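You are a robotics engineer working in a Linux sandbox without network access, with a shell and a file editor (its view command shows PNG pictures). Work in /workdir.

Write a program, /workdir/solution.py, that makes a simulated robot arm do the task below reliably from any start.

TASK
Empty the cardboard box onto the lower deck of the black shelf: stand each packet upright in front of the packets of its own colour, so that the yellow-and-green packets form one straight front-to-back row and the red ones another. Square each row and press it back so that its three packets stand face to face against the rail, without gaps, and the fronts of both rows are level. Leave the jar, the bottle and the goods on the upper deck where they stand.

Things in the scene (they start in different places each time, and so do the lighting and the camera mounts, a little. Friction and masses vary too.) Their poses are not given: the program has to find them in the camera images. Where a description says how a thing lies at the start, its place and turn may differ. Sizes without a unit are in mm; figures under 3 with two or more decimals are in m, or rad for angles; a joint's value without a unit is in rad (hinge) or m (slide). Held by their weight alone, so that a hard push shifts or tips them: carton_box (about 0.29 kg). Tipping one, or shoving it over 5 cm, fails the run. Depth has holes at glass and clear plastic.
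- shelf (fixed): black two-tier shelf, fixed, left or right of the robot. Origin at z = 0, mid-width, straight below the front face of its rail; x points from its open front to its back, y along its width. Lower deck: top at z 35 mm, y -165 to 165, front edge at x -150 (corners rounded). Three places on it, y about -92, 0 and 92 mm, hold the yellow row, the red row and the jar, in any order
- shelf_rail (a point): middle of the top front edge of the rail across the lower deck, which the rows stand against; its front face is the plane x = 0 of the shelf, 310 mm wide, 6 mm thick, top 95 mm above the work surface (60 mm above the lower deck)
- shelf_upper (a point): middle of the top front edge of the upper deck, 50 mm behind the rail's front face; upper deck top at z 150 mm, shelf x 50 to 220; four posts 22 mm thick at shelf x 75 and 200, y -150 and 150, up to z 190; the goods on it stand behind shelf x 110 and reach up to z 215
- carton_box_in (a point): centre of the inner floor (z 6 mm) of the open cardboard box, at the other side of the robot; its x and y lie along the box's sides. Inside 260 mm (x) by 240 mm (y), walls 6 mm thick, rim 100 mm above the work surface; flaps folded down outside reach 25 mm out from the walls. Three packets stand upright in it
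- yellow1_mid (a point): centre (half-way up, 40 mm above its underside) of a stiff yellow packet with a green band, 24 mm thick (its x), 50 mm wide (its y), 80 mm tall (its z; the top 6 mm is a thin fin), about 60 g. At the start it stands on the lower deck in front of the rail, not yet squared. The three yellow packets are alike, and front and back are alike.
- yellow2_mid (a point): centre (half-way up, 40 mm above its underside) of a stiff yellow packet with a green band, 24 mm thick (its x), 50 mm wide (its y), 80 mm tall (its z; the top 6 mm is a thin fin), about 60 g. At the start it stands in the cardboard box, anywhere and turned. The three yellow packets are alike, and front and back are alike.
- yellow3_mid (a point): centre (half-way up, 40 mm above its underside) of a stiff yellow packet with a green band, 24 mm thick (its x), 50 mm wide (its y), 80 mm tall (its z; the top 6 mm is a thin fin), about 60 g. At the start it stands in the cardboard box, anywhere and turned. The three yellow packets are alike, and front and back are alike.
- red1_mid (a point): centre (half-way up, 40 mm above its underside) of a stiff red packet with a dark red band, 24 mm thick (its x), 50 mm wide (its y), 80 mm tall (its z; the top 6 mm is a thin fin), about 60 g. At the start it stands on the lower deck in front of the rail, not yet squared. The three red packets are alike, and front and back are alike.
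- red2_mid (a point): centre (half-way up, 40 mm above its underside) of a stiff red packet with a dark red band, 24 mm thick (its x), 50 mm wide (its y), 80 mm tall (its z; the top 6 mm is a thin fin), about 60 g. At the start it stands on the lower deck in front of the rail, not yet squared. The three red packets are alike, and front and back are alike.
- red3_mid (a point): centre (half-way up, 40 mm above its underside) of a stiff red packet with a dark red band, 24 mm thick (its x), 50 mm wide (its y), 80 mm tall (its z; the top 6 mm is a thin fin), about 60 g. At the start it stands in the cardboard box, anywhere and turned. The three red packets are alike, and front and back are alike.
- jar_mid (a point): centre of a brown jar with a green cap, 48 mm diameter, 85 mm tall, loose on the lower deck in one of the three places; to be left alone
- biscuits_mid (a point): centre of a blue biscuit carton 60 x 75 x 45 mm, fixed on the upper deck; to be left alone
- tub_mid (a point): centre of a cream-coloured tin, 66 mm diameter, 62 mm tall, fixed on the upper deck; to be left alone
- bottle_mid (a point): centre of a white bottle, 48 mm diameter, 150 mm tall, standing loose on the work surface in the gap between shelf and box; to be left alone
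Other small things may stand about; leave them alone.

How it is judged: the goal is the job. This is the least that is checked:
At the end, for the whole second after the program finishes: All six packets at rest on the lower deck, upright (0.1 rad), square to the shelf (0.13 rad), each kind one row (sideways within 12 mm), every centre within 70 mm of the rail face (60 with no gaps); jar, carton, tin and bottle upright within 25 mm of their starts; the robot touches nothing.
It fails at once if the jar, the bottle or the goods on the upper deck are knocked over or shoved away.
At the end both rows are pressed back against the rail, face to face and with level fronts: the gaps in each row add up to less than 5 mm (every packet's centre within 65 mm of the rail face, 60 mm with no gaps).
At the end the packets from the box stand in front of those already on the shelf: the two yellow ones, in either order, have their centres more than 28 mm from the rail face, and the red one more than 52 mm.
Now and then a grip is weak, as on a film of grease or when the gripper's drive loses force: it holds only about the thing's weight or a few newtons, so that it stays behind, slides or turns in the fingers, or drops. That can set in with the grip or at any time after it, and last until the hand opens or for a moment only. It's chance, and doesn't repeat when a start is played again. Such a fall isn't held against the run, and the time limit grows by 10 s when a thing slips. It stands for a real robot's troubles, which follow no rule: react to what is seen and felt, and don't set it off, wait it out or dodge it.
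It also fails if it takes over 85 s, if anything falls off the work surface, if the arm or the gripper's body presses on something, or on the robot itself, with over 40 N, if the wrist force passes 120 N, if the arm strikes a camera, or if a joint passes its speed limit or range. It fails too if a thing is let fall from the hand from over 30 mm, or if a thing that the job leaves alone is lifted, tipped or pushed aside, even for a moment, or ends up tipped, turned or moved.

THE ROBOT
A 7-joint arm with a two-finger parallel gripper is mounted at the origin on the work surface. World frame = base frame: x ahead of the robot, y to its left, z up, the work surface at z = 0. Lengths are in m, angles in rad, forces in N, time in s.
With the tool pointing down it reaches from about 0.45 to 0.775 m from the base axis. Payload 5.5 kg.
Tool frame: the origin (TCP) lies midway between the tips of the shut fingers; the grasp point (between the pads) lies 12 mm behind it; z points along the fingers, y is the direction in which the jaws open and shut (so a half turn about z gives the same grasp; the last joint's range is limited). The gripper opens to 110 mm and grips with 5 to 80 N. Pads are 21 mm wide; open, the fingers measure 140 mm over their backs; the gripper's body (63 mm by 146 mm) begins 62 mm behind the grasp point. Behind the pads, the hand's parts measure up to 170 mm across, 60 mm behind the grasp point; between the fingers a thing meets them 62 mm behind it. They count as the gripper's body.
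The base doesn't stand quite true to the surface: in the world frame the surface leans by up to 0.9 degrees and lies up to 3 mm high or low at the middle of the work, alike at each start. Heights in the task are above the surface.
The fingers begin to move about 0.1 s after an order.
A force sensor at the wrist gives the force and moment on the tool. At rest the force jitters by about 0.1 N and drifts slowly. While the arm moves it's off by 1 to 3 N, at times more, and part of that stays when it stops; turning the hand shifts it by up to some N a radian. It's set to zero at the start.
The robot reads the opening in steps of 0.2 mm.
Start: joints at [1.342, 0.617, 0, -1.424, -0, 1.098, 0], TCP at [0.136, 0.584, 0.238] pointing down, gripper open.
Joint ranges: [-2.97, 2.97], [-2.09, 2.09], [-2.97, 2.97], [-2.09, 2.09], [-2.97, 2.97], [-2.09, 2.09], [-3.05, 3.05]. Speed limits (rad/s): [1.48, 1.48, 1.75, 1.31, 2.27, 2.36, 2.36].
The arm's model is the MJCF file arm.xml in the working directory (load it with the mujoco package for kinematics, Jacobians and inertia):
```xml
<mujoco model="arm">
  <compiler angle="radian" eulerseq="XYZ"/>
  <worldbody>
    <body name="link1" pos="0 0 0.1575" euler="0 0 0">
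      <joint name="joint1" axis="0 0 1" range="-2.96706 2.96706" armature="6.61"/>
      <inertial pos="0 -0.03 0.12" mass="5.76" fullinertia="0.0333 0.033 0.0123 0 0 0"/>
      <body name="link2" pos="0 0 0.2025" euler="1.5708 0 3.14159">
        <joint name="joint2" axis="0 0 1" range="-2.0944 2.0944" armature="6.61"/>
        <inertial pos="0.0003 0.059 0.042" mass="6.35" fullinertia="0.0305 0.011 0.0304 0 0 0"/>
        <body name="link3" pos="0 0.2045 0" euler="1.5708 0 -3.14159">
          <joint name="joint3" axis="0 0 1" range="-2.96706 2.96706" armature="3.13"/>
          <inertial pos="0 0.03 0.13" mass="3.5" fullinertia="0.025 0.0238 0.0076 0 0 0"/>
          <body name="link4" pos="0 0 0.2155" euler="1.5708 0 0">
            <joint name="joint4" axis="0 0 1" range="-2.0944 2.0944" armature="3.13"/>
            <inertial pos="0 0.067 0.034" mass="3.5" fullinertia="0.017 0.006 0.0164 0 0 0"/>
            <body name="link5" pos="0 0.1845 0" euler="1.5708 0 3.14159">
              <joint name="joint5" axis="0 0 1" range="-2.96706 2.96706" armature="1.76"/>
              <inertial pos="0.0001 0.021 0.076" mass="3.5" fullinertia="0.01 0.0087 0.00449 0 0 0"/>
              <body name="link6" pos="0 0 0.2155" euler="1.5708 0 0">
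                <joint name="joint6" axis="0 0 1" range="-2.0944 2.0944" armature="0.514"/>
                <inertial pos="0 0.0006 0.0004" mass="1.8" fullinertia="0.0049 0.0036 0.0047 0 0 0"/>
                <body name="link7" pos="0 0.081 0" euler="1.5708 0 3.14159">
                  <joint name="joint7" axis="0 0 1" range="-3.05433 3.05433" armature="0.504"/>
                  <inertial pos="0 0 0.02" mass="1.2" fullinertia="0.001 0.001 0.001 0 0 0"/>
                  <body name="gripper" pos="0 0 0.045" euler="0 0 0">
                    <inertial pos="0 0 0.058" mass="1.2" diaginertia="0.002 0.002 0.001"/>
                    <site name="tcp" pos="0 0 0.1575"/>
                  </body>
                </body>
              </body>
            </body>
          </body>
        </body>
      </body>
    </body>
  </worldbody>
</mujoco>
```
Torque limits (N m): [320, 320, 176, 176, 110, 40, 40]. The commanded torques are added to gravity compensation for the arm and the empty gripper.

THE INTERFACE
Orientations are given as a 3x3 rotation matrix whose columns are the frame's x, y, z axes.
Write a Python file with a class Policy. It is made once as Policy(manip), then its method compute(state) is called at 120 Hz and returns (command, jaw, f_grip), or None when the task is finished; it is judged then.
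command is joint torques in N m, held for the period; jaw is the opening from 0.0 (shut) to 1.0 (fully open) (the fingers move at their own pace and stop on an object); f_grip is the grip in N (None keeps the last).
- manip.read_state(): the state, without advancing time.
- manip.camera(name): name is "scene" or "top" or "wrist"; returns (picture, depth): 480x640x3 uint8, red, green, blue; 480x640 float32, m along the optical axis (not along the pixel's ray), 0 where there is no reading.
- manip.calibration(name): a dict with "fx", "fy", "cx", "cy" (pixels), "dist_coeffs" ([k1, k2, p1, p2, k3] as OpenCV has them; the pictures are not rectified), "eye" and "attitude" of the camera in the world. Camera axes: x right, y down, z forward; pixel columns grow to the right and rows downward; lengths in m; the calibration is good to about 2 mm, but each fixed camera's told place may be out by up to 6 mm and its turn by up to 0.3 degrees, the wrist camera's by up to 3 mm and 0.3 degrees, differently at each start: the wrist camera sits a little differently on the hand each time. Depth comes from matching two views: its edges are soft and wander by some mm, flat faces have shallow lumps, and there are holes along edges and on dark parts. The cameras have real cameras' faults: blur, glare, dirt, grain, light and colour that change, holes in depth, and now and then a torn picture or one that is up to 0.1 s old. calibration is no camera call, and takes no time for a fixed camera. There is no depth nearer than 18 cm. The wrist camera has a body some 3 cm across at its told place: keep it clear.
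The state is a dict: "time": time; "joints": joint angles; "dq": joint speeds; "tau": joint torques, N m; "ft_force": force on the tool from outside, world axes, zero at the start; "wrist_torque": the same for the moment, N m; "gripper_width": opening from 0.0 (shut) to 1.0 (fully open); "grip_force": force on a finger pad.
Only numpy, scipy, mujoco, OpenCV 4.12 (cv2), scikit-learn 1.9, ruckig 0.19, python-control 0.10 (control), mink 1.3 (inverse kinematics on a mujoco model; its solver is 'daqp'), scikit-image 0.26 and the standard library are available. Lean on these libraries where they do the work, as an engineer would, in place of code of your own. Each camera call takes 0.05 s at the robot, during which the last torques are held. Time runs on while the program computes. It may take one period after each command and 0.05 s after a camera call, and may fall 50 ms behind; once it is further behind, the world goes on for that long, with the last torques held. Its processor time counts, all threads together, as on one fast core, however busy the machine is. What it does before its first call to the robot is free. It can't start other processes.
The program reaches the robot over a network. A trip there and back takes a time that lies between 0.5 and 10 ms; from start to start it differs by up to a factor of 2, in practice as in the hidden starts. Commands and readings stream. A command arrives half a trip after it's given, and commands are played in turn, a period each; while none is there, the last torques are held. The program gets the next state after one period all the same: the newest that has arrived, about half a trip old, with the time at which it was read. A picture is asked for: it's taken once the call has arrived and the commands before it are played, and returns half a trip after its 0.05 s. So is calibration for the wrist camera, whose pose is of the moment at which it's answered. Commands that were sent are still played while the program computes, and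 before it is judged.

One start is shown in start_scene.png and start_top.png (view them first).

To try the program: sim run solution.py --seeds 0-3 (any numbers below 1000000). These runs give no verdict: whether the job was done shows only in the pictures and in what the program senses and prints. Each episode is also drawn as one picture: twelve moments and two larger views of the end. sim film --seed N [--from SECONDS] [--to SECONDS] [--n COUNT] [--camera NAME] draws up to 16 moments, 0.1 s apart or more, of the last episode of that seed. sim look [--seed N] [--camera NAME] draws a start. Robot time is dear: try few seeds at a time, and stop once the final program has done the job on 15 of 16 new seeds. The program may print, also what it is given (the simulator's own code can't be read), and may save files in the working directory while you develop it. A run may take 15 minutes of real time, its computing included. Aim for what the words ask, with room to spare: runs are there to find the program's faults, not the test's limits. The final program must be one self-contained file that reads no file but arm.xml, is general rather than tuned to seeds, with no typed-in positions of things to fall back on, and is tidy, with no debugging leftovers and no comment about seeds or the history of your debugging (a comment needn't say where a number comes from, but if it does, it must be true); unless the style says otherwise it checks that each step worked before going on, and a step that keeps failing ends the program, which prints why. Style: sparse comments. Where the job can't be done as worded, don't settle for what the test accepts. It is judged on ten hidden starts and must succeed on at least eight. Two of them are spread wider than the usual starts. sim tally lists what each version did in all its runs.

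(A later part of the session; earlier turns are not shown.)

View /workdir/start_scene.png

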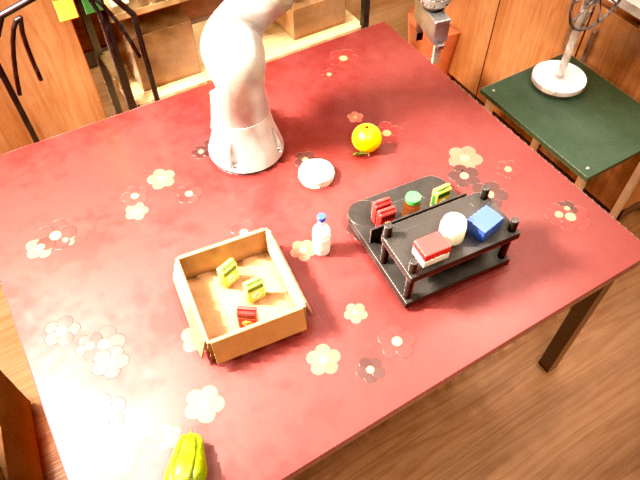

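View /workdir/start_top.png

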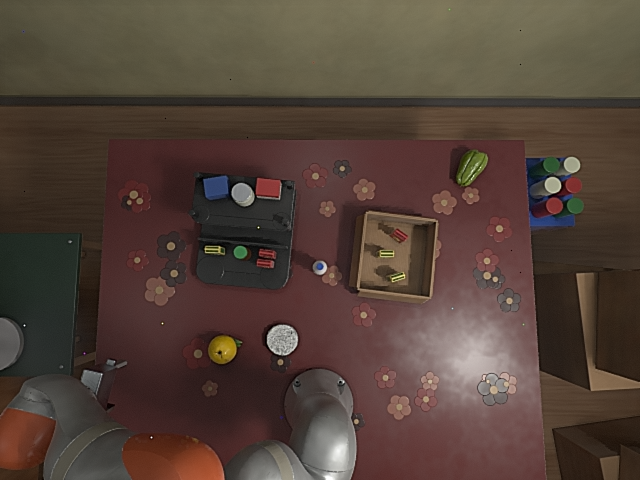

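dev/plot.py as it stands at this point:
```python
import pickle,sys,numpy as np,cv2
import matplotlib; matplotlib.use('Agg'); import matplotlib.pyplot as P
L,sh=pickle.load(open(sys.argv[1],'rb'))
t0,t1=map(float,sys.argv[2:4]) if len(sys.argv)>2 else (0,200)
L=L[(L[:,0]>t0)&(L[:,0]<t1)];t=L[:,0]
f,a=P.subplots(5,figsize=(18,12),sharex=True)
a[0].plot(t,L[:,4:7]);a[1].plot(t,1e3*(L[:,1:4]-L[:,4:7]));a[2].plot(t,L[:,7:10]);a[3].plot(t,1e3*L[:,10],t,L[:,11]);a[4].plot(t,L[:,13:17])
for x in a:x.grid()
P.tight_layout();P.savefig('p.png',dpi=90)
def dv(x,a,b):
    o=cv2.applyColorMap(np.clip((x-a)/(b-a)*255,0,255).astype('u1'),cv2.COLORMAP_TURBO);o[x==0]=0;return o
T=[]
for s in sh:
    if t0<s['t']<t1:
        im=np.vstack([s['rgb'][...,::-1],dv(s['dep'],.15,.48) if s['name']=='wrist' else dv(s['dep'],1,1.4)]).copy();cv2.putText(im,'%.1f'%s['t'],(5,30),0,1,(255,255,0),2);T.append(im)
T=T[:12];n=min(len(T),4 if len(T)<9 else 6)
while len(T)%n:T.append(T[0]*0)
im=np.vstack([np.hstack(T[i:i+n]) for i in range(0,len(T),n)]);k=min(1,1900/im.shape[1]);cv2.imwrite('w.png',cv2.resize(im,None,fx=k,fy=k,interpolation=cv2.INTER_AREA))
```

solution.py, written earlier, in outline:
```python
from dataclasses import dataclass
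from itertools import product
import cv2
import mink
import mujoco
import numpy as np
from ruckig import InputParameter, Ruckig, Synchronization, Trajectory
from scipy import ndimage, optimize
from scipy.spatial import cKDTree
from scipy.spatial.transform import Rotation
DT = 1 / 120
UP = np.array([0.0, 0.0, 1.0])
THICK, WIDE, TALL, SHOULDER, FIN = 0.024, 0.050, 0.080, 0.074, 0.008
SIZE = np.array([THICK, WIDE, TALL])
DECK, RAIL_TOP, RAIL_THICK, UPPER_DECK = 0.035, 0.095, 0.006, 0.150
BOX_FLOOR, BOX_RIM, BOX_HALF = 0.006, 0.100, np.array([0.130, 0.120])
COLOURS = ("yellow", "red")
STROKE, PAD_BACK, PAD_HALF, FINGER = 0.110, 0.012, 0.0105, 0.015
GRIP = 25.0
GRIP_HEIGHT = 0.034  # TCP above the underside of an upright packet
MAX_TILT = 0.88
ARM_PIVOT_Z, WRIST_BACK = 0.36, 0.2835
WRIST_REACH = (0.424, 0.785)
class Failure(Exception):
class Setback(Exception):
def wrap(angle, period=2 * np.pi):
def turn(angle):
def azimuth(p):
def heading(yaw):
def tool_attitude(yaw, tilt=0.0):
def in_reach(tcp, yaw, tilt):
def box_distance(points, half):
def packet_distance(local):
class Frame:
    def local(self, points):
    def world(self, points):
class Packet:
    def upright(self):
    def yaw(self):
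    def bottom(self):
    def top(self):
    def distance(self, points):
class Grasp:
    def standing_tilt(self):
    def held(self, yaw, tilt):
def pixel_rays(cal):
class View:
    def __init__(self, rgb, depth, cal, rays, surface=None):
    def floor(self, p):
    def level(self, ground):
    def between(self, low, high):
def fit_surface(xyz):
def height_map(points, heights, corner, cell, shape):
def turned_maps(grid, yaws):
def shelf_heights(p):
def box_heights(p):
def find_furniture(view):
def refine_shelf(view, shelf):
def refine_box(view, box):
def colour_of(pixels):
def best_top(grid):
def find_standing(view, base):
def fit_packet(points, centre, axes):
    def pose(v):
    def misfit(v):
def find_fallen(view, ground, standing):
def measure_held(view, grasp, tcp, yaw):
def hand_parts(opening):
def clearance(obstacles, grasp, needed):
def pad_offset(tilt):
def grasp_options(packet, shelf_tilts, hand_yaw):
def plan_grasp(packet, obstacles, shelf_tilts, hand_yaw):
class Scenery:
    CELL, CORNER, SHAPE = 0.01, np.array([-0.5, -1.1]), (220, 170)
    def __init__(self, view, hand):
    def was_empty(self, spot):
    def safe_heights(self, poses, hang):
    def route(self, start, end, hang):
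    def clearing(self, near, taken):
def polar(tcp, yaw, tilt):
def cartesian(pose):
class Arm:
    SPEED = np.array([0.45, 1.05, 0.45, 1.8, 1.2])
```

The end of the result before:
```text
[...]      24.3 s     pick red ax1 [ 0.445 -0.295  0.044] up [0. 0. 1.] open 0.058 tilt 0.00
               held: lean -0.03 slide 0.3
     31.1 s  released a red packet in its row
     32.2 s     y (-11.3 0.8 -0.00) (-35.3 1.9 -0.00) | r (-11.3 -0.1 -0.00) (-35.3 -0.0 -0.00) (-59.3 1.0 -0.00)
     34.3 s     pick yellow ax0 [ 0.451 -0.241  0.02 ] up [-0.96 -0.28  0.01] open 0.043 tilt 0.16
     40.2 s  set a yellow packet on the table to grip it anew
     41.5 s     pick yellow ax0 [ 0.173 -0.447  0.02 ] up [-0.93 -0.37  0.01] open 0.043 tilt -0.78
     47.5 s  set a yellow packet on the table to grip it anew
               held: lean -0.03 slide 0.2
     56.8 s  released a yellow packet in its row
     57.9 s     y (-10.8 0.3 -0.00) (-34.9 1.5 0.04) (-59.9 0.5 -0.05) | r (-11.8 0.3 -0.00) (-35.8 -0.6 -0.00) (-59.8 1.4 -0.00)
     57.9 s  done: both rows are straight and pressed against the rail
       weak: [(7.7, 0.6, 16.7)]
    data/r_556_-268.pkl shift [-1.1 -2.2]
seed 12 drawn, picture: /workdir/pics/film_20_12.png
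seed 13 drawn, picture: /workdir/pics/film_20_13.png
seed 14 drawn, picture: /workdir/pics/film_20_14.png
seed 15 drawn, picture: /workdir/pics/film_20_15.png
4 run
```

```bash
cd /workdir; python dev/plot.py data/r_603_315.pkl 16 39; cp w.png w2.png; cp p.png p2.png; python dev/plot.py data/r_499_318.pkl 23 35; sim film --seed 14 --from 31 --to 32.6 --n 6
```

View /workdir/w2.png

View /workdir/p2.png

View /workdir/w.png

View /workdir/p.png

```text
picture: /workdir/pics/part_0_14.png
```

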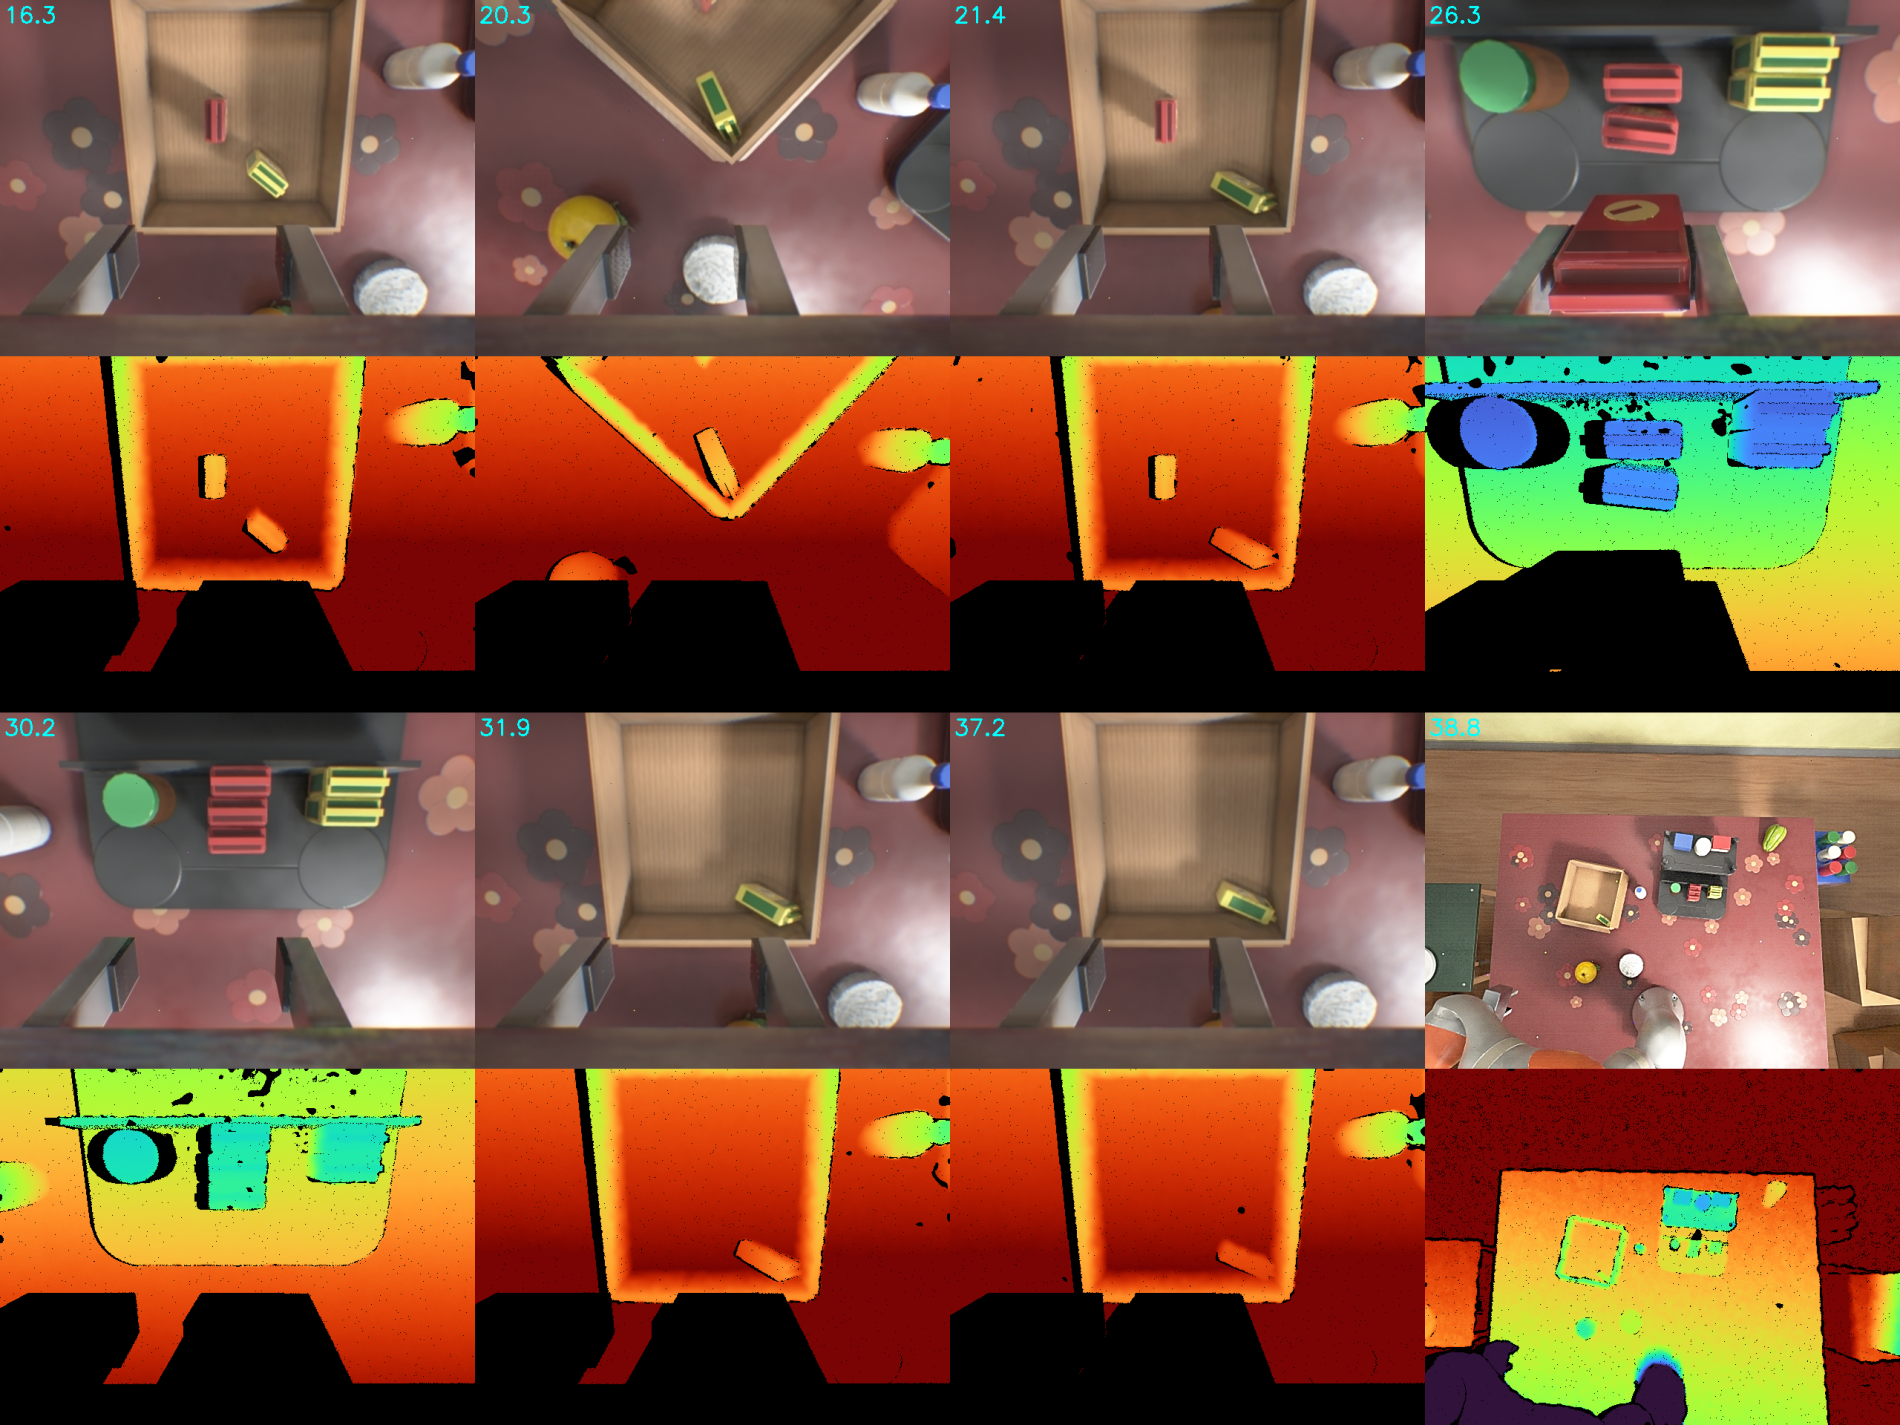

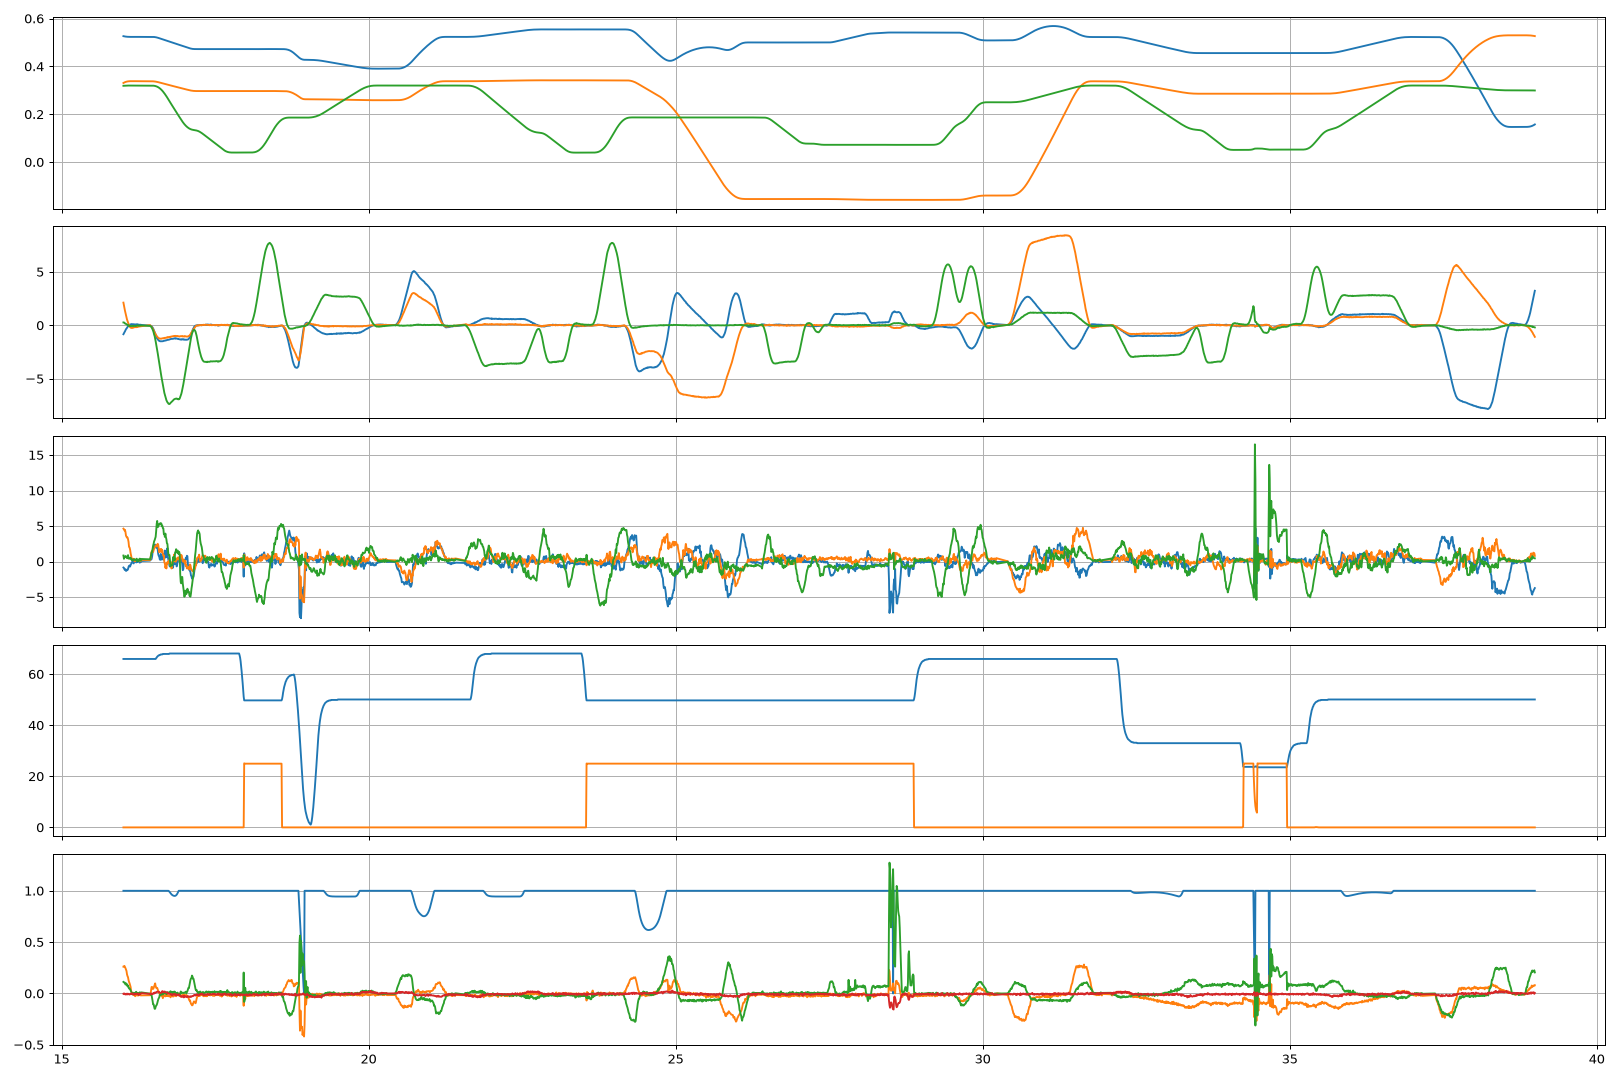

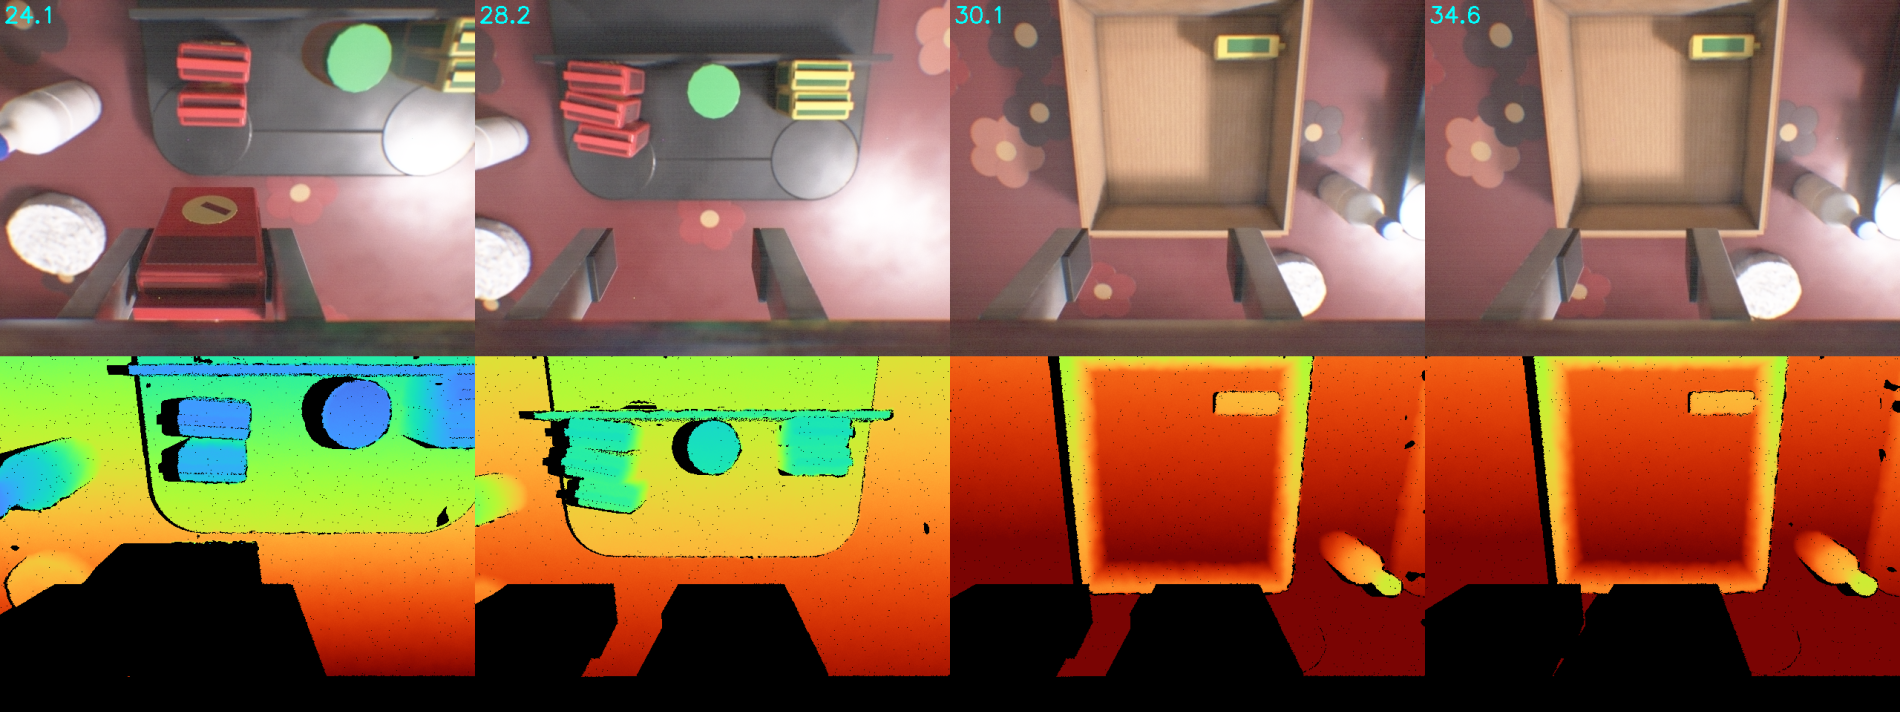

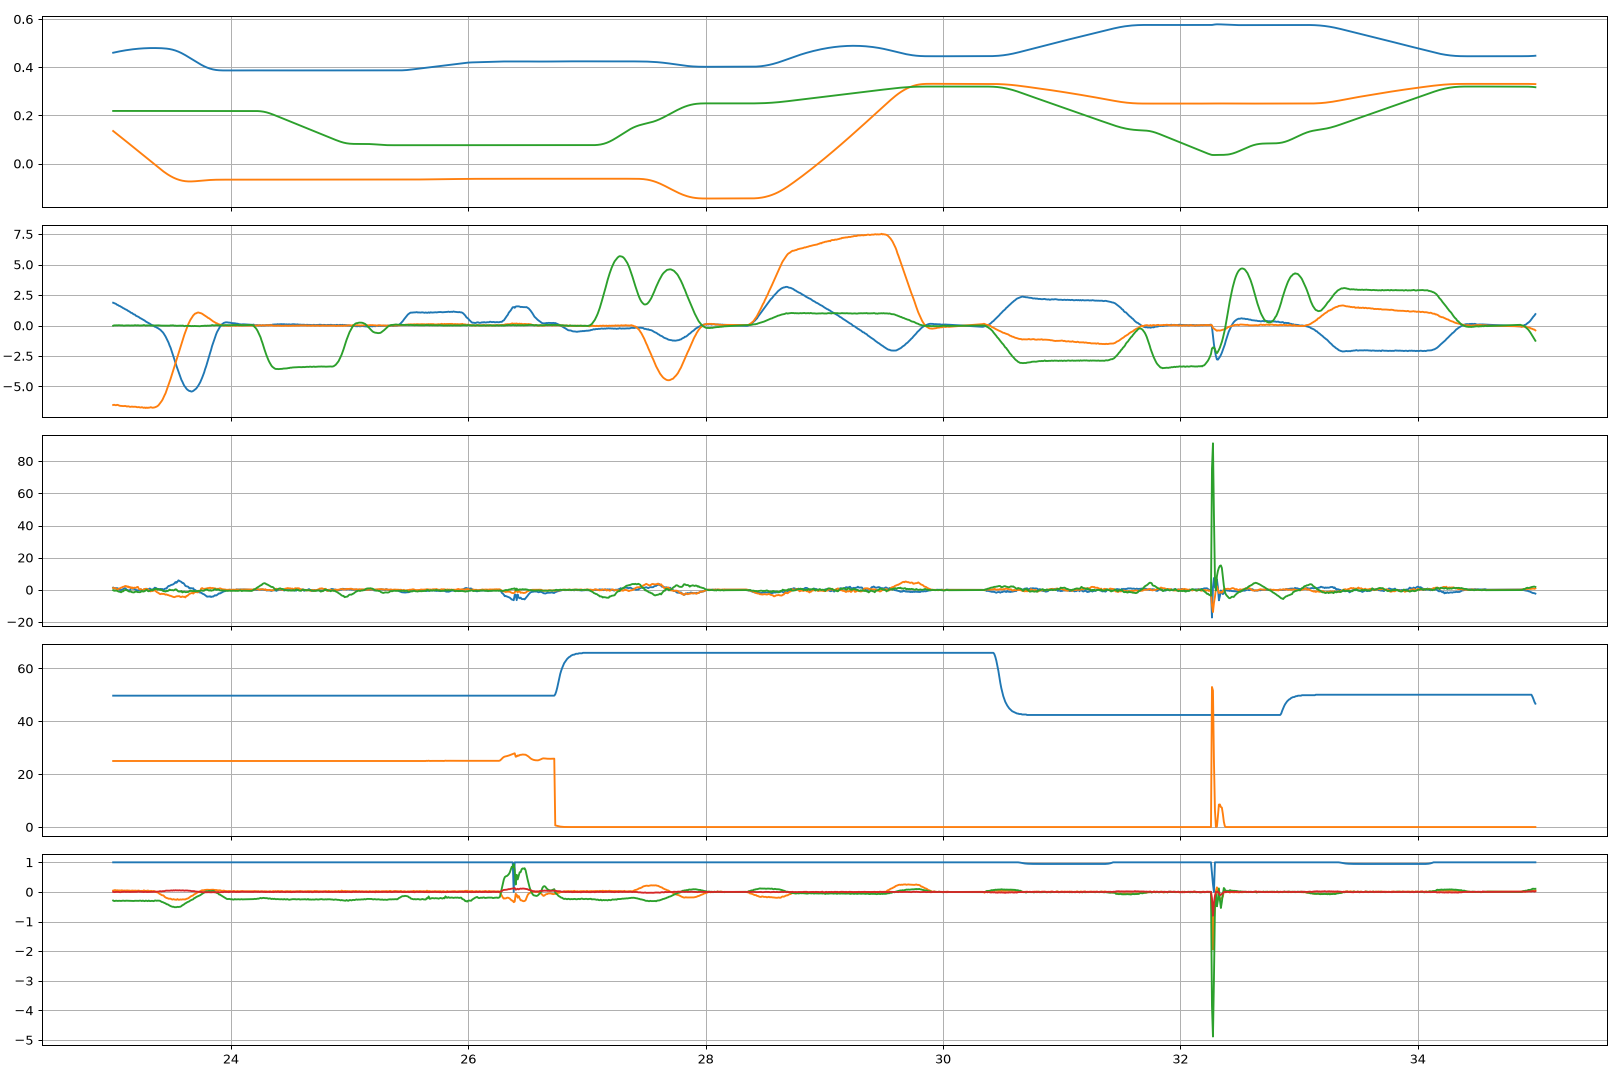

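```bash
cd /workdir; cat > dev/q.py <<'EOF'
import sys; sys.path.insert(0,'.')
from solution import *
import pickle
np.set_printoptions(precision=4,suppress=True,linewidth=200)
L,sh=pickle.load(open('data/r_499_318.pkl','rb'))
for i in np.flatnonzero((L[:,9]>15)&(L[:,0]>30))[:8]: print(L[i,[0,4,5,6,7,8,9,10,11,14,15,16]])
mk=lambda s,surf=None: View(s['rgb'],s['dep'],s['cal'],pixel_rays(s['cal']),surf)
P=Policy(None);P.overview=ov=mk(sh[0]);P.shelf,P.box=find_furniture(ov);P.scenery=Scenery(ov,np.array([.136,.584]))
s=[s for s in sh if 30<s['t']<30.3][0];v=mk(s,ov.surface);v.level(P.ground);P.box=refine_box(v,P.box)
p=P.loose_packets(v)[0];print(p,P.box,P.box.local(p.centre),v.floor(p.centre))
import matplotlib; matplotlib.use('Agg'); import matplotlib.pyplot as M
X=v.xyz.reshape(-1,3);X=X[np.isfinite(X[:,0])];l=P.box.local(X);c=P.box.local(p.centre)
f,a=M.subplots(1,2,figsize=(16,7))
for k in (0,1):
    m=abs(l[:,1-k]-c[1-k])<.01;a[k].scatter(l[m,k],X[m,2],s=2);a[k].set_aspect(1);a[k].grid()
M.savefig('p.png')
EOF
python dev/q.py
```

View /workdir/p.png

View /workdir/pics/part_0_14.png

```text
[ 32.2667   0.5759   0.2493   0.036  -17.225   -9.6392  75.3524   0.0424  53.0107  -0.6763  -3.8449  -0.2273]
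[ 32.275    0.5766   0.2495   0.0357   1.8284 -13.8219  91.1085   0.0424  51.6354  -1.9377  -4.8831  -0.8057]
[32.2833  0.5773  0.2496  0.0357  7.3703 -8.1117 46.0362  0.0424 24.8982 -0.9039 -2.9292 -0.3637]
[32.3417  0.5782  0.2497  0.0361 -0.3714 -1.3294 15.1843  0.0424  7.5755 -0.2224 -0.5429 -0.097 ]
[ 36.5333   0.5762   0.2505   0.0361 -16.4931  -8.1913  70.3118   0.0426  48.8866  -0.5385  -3.4182  -0.1965]
[ 36.5417   0.5769   0.2507   0.0358   3.2266 -13.175   88.5919   0.0424  50.3902  -1.828   -4.8792  -0.7943]
[36.55    0.5775  0.2507  0.0357  6.3253 -7.3779 47.3572  0.0424 25.2473 -0.8015 -2.847  -0.3407]
[36.5917  0.5786  0.2509  0.0361 -6.3406 -1.9333 15.2429  0.0424  9.0526 -0.1775  0.018  -0.0327]
Packet(colour='yellow', centre=array([0.5722, 0.2514, 0.0299]), axes=array([[ 0.996 ,  0.0144,  0.0879],
       [ 0.0879,  0.0053, -0.9961],
       [-0.0148,  0.9999,  0.004 ]])) Frame(origin=array([0.4776, 0.3207]), yaw=np.float64(0.09995236873246295)) [ 0.0872 -0.0783] -0.0007018385756949403
```

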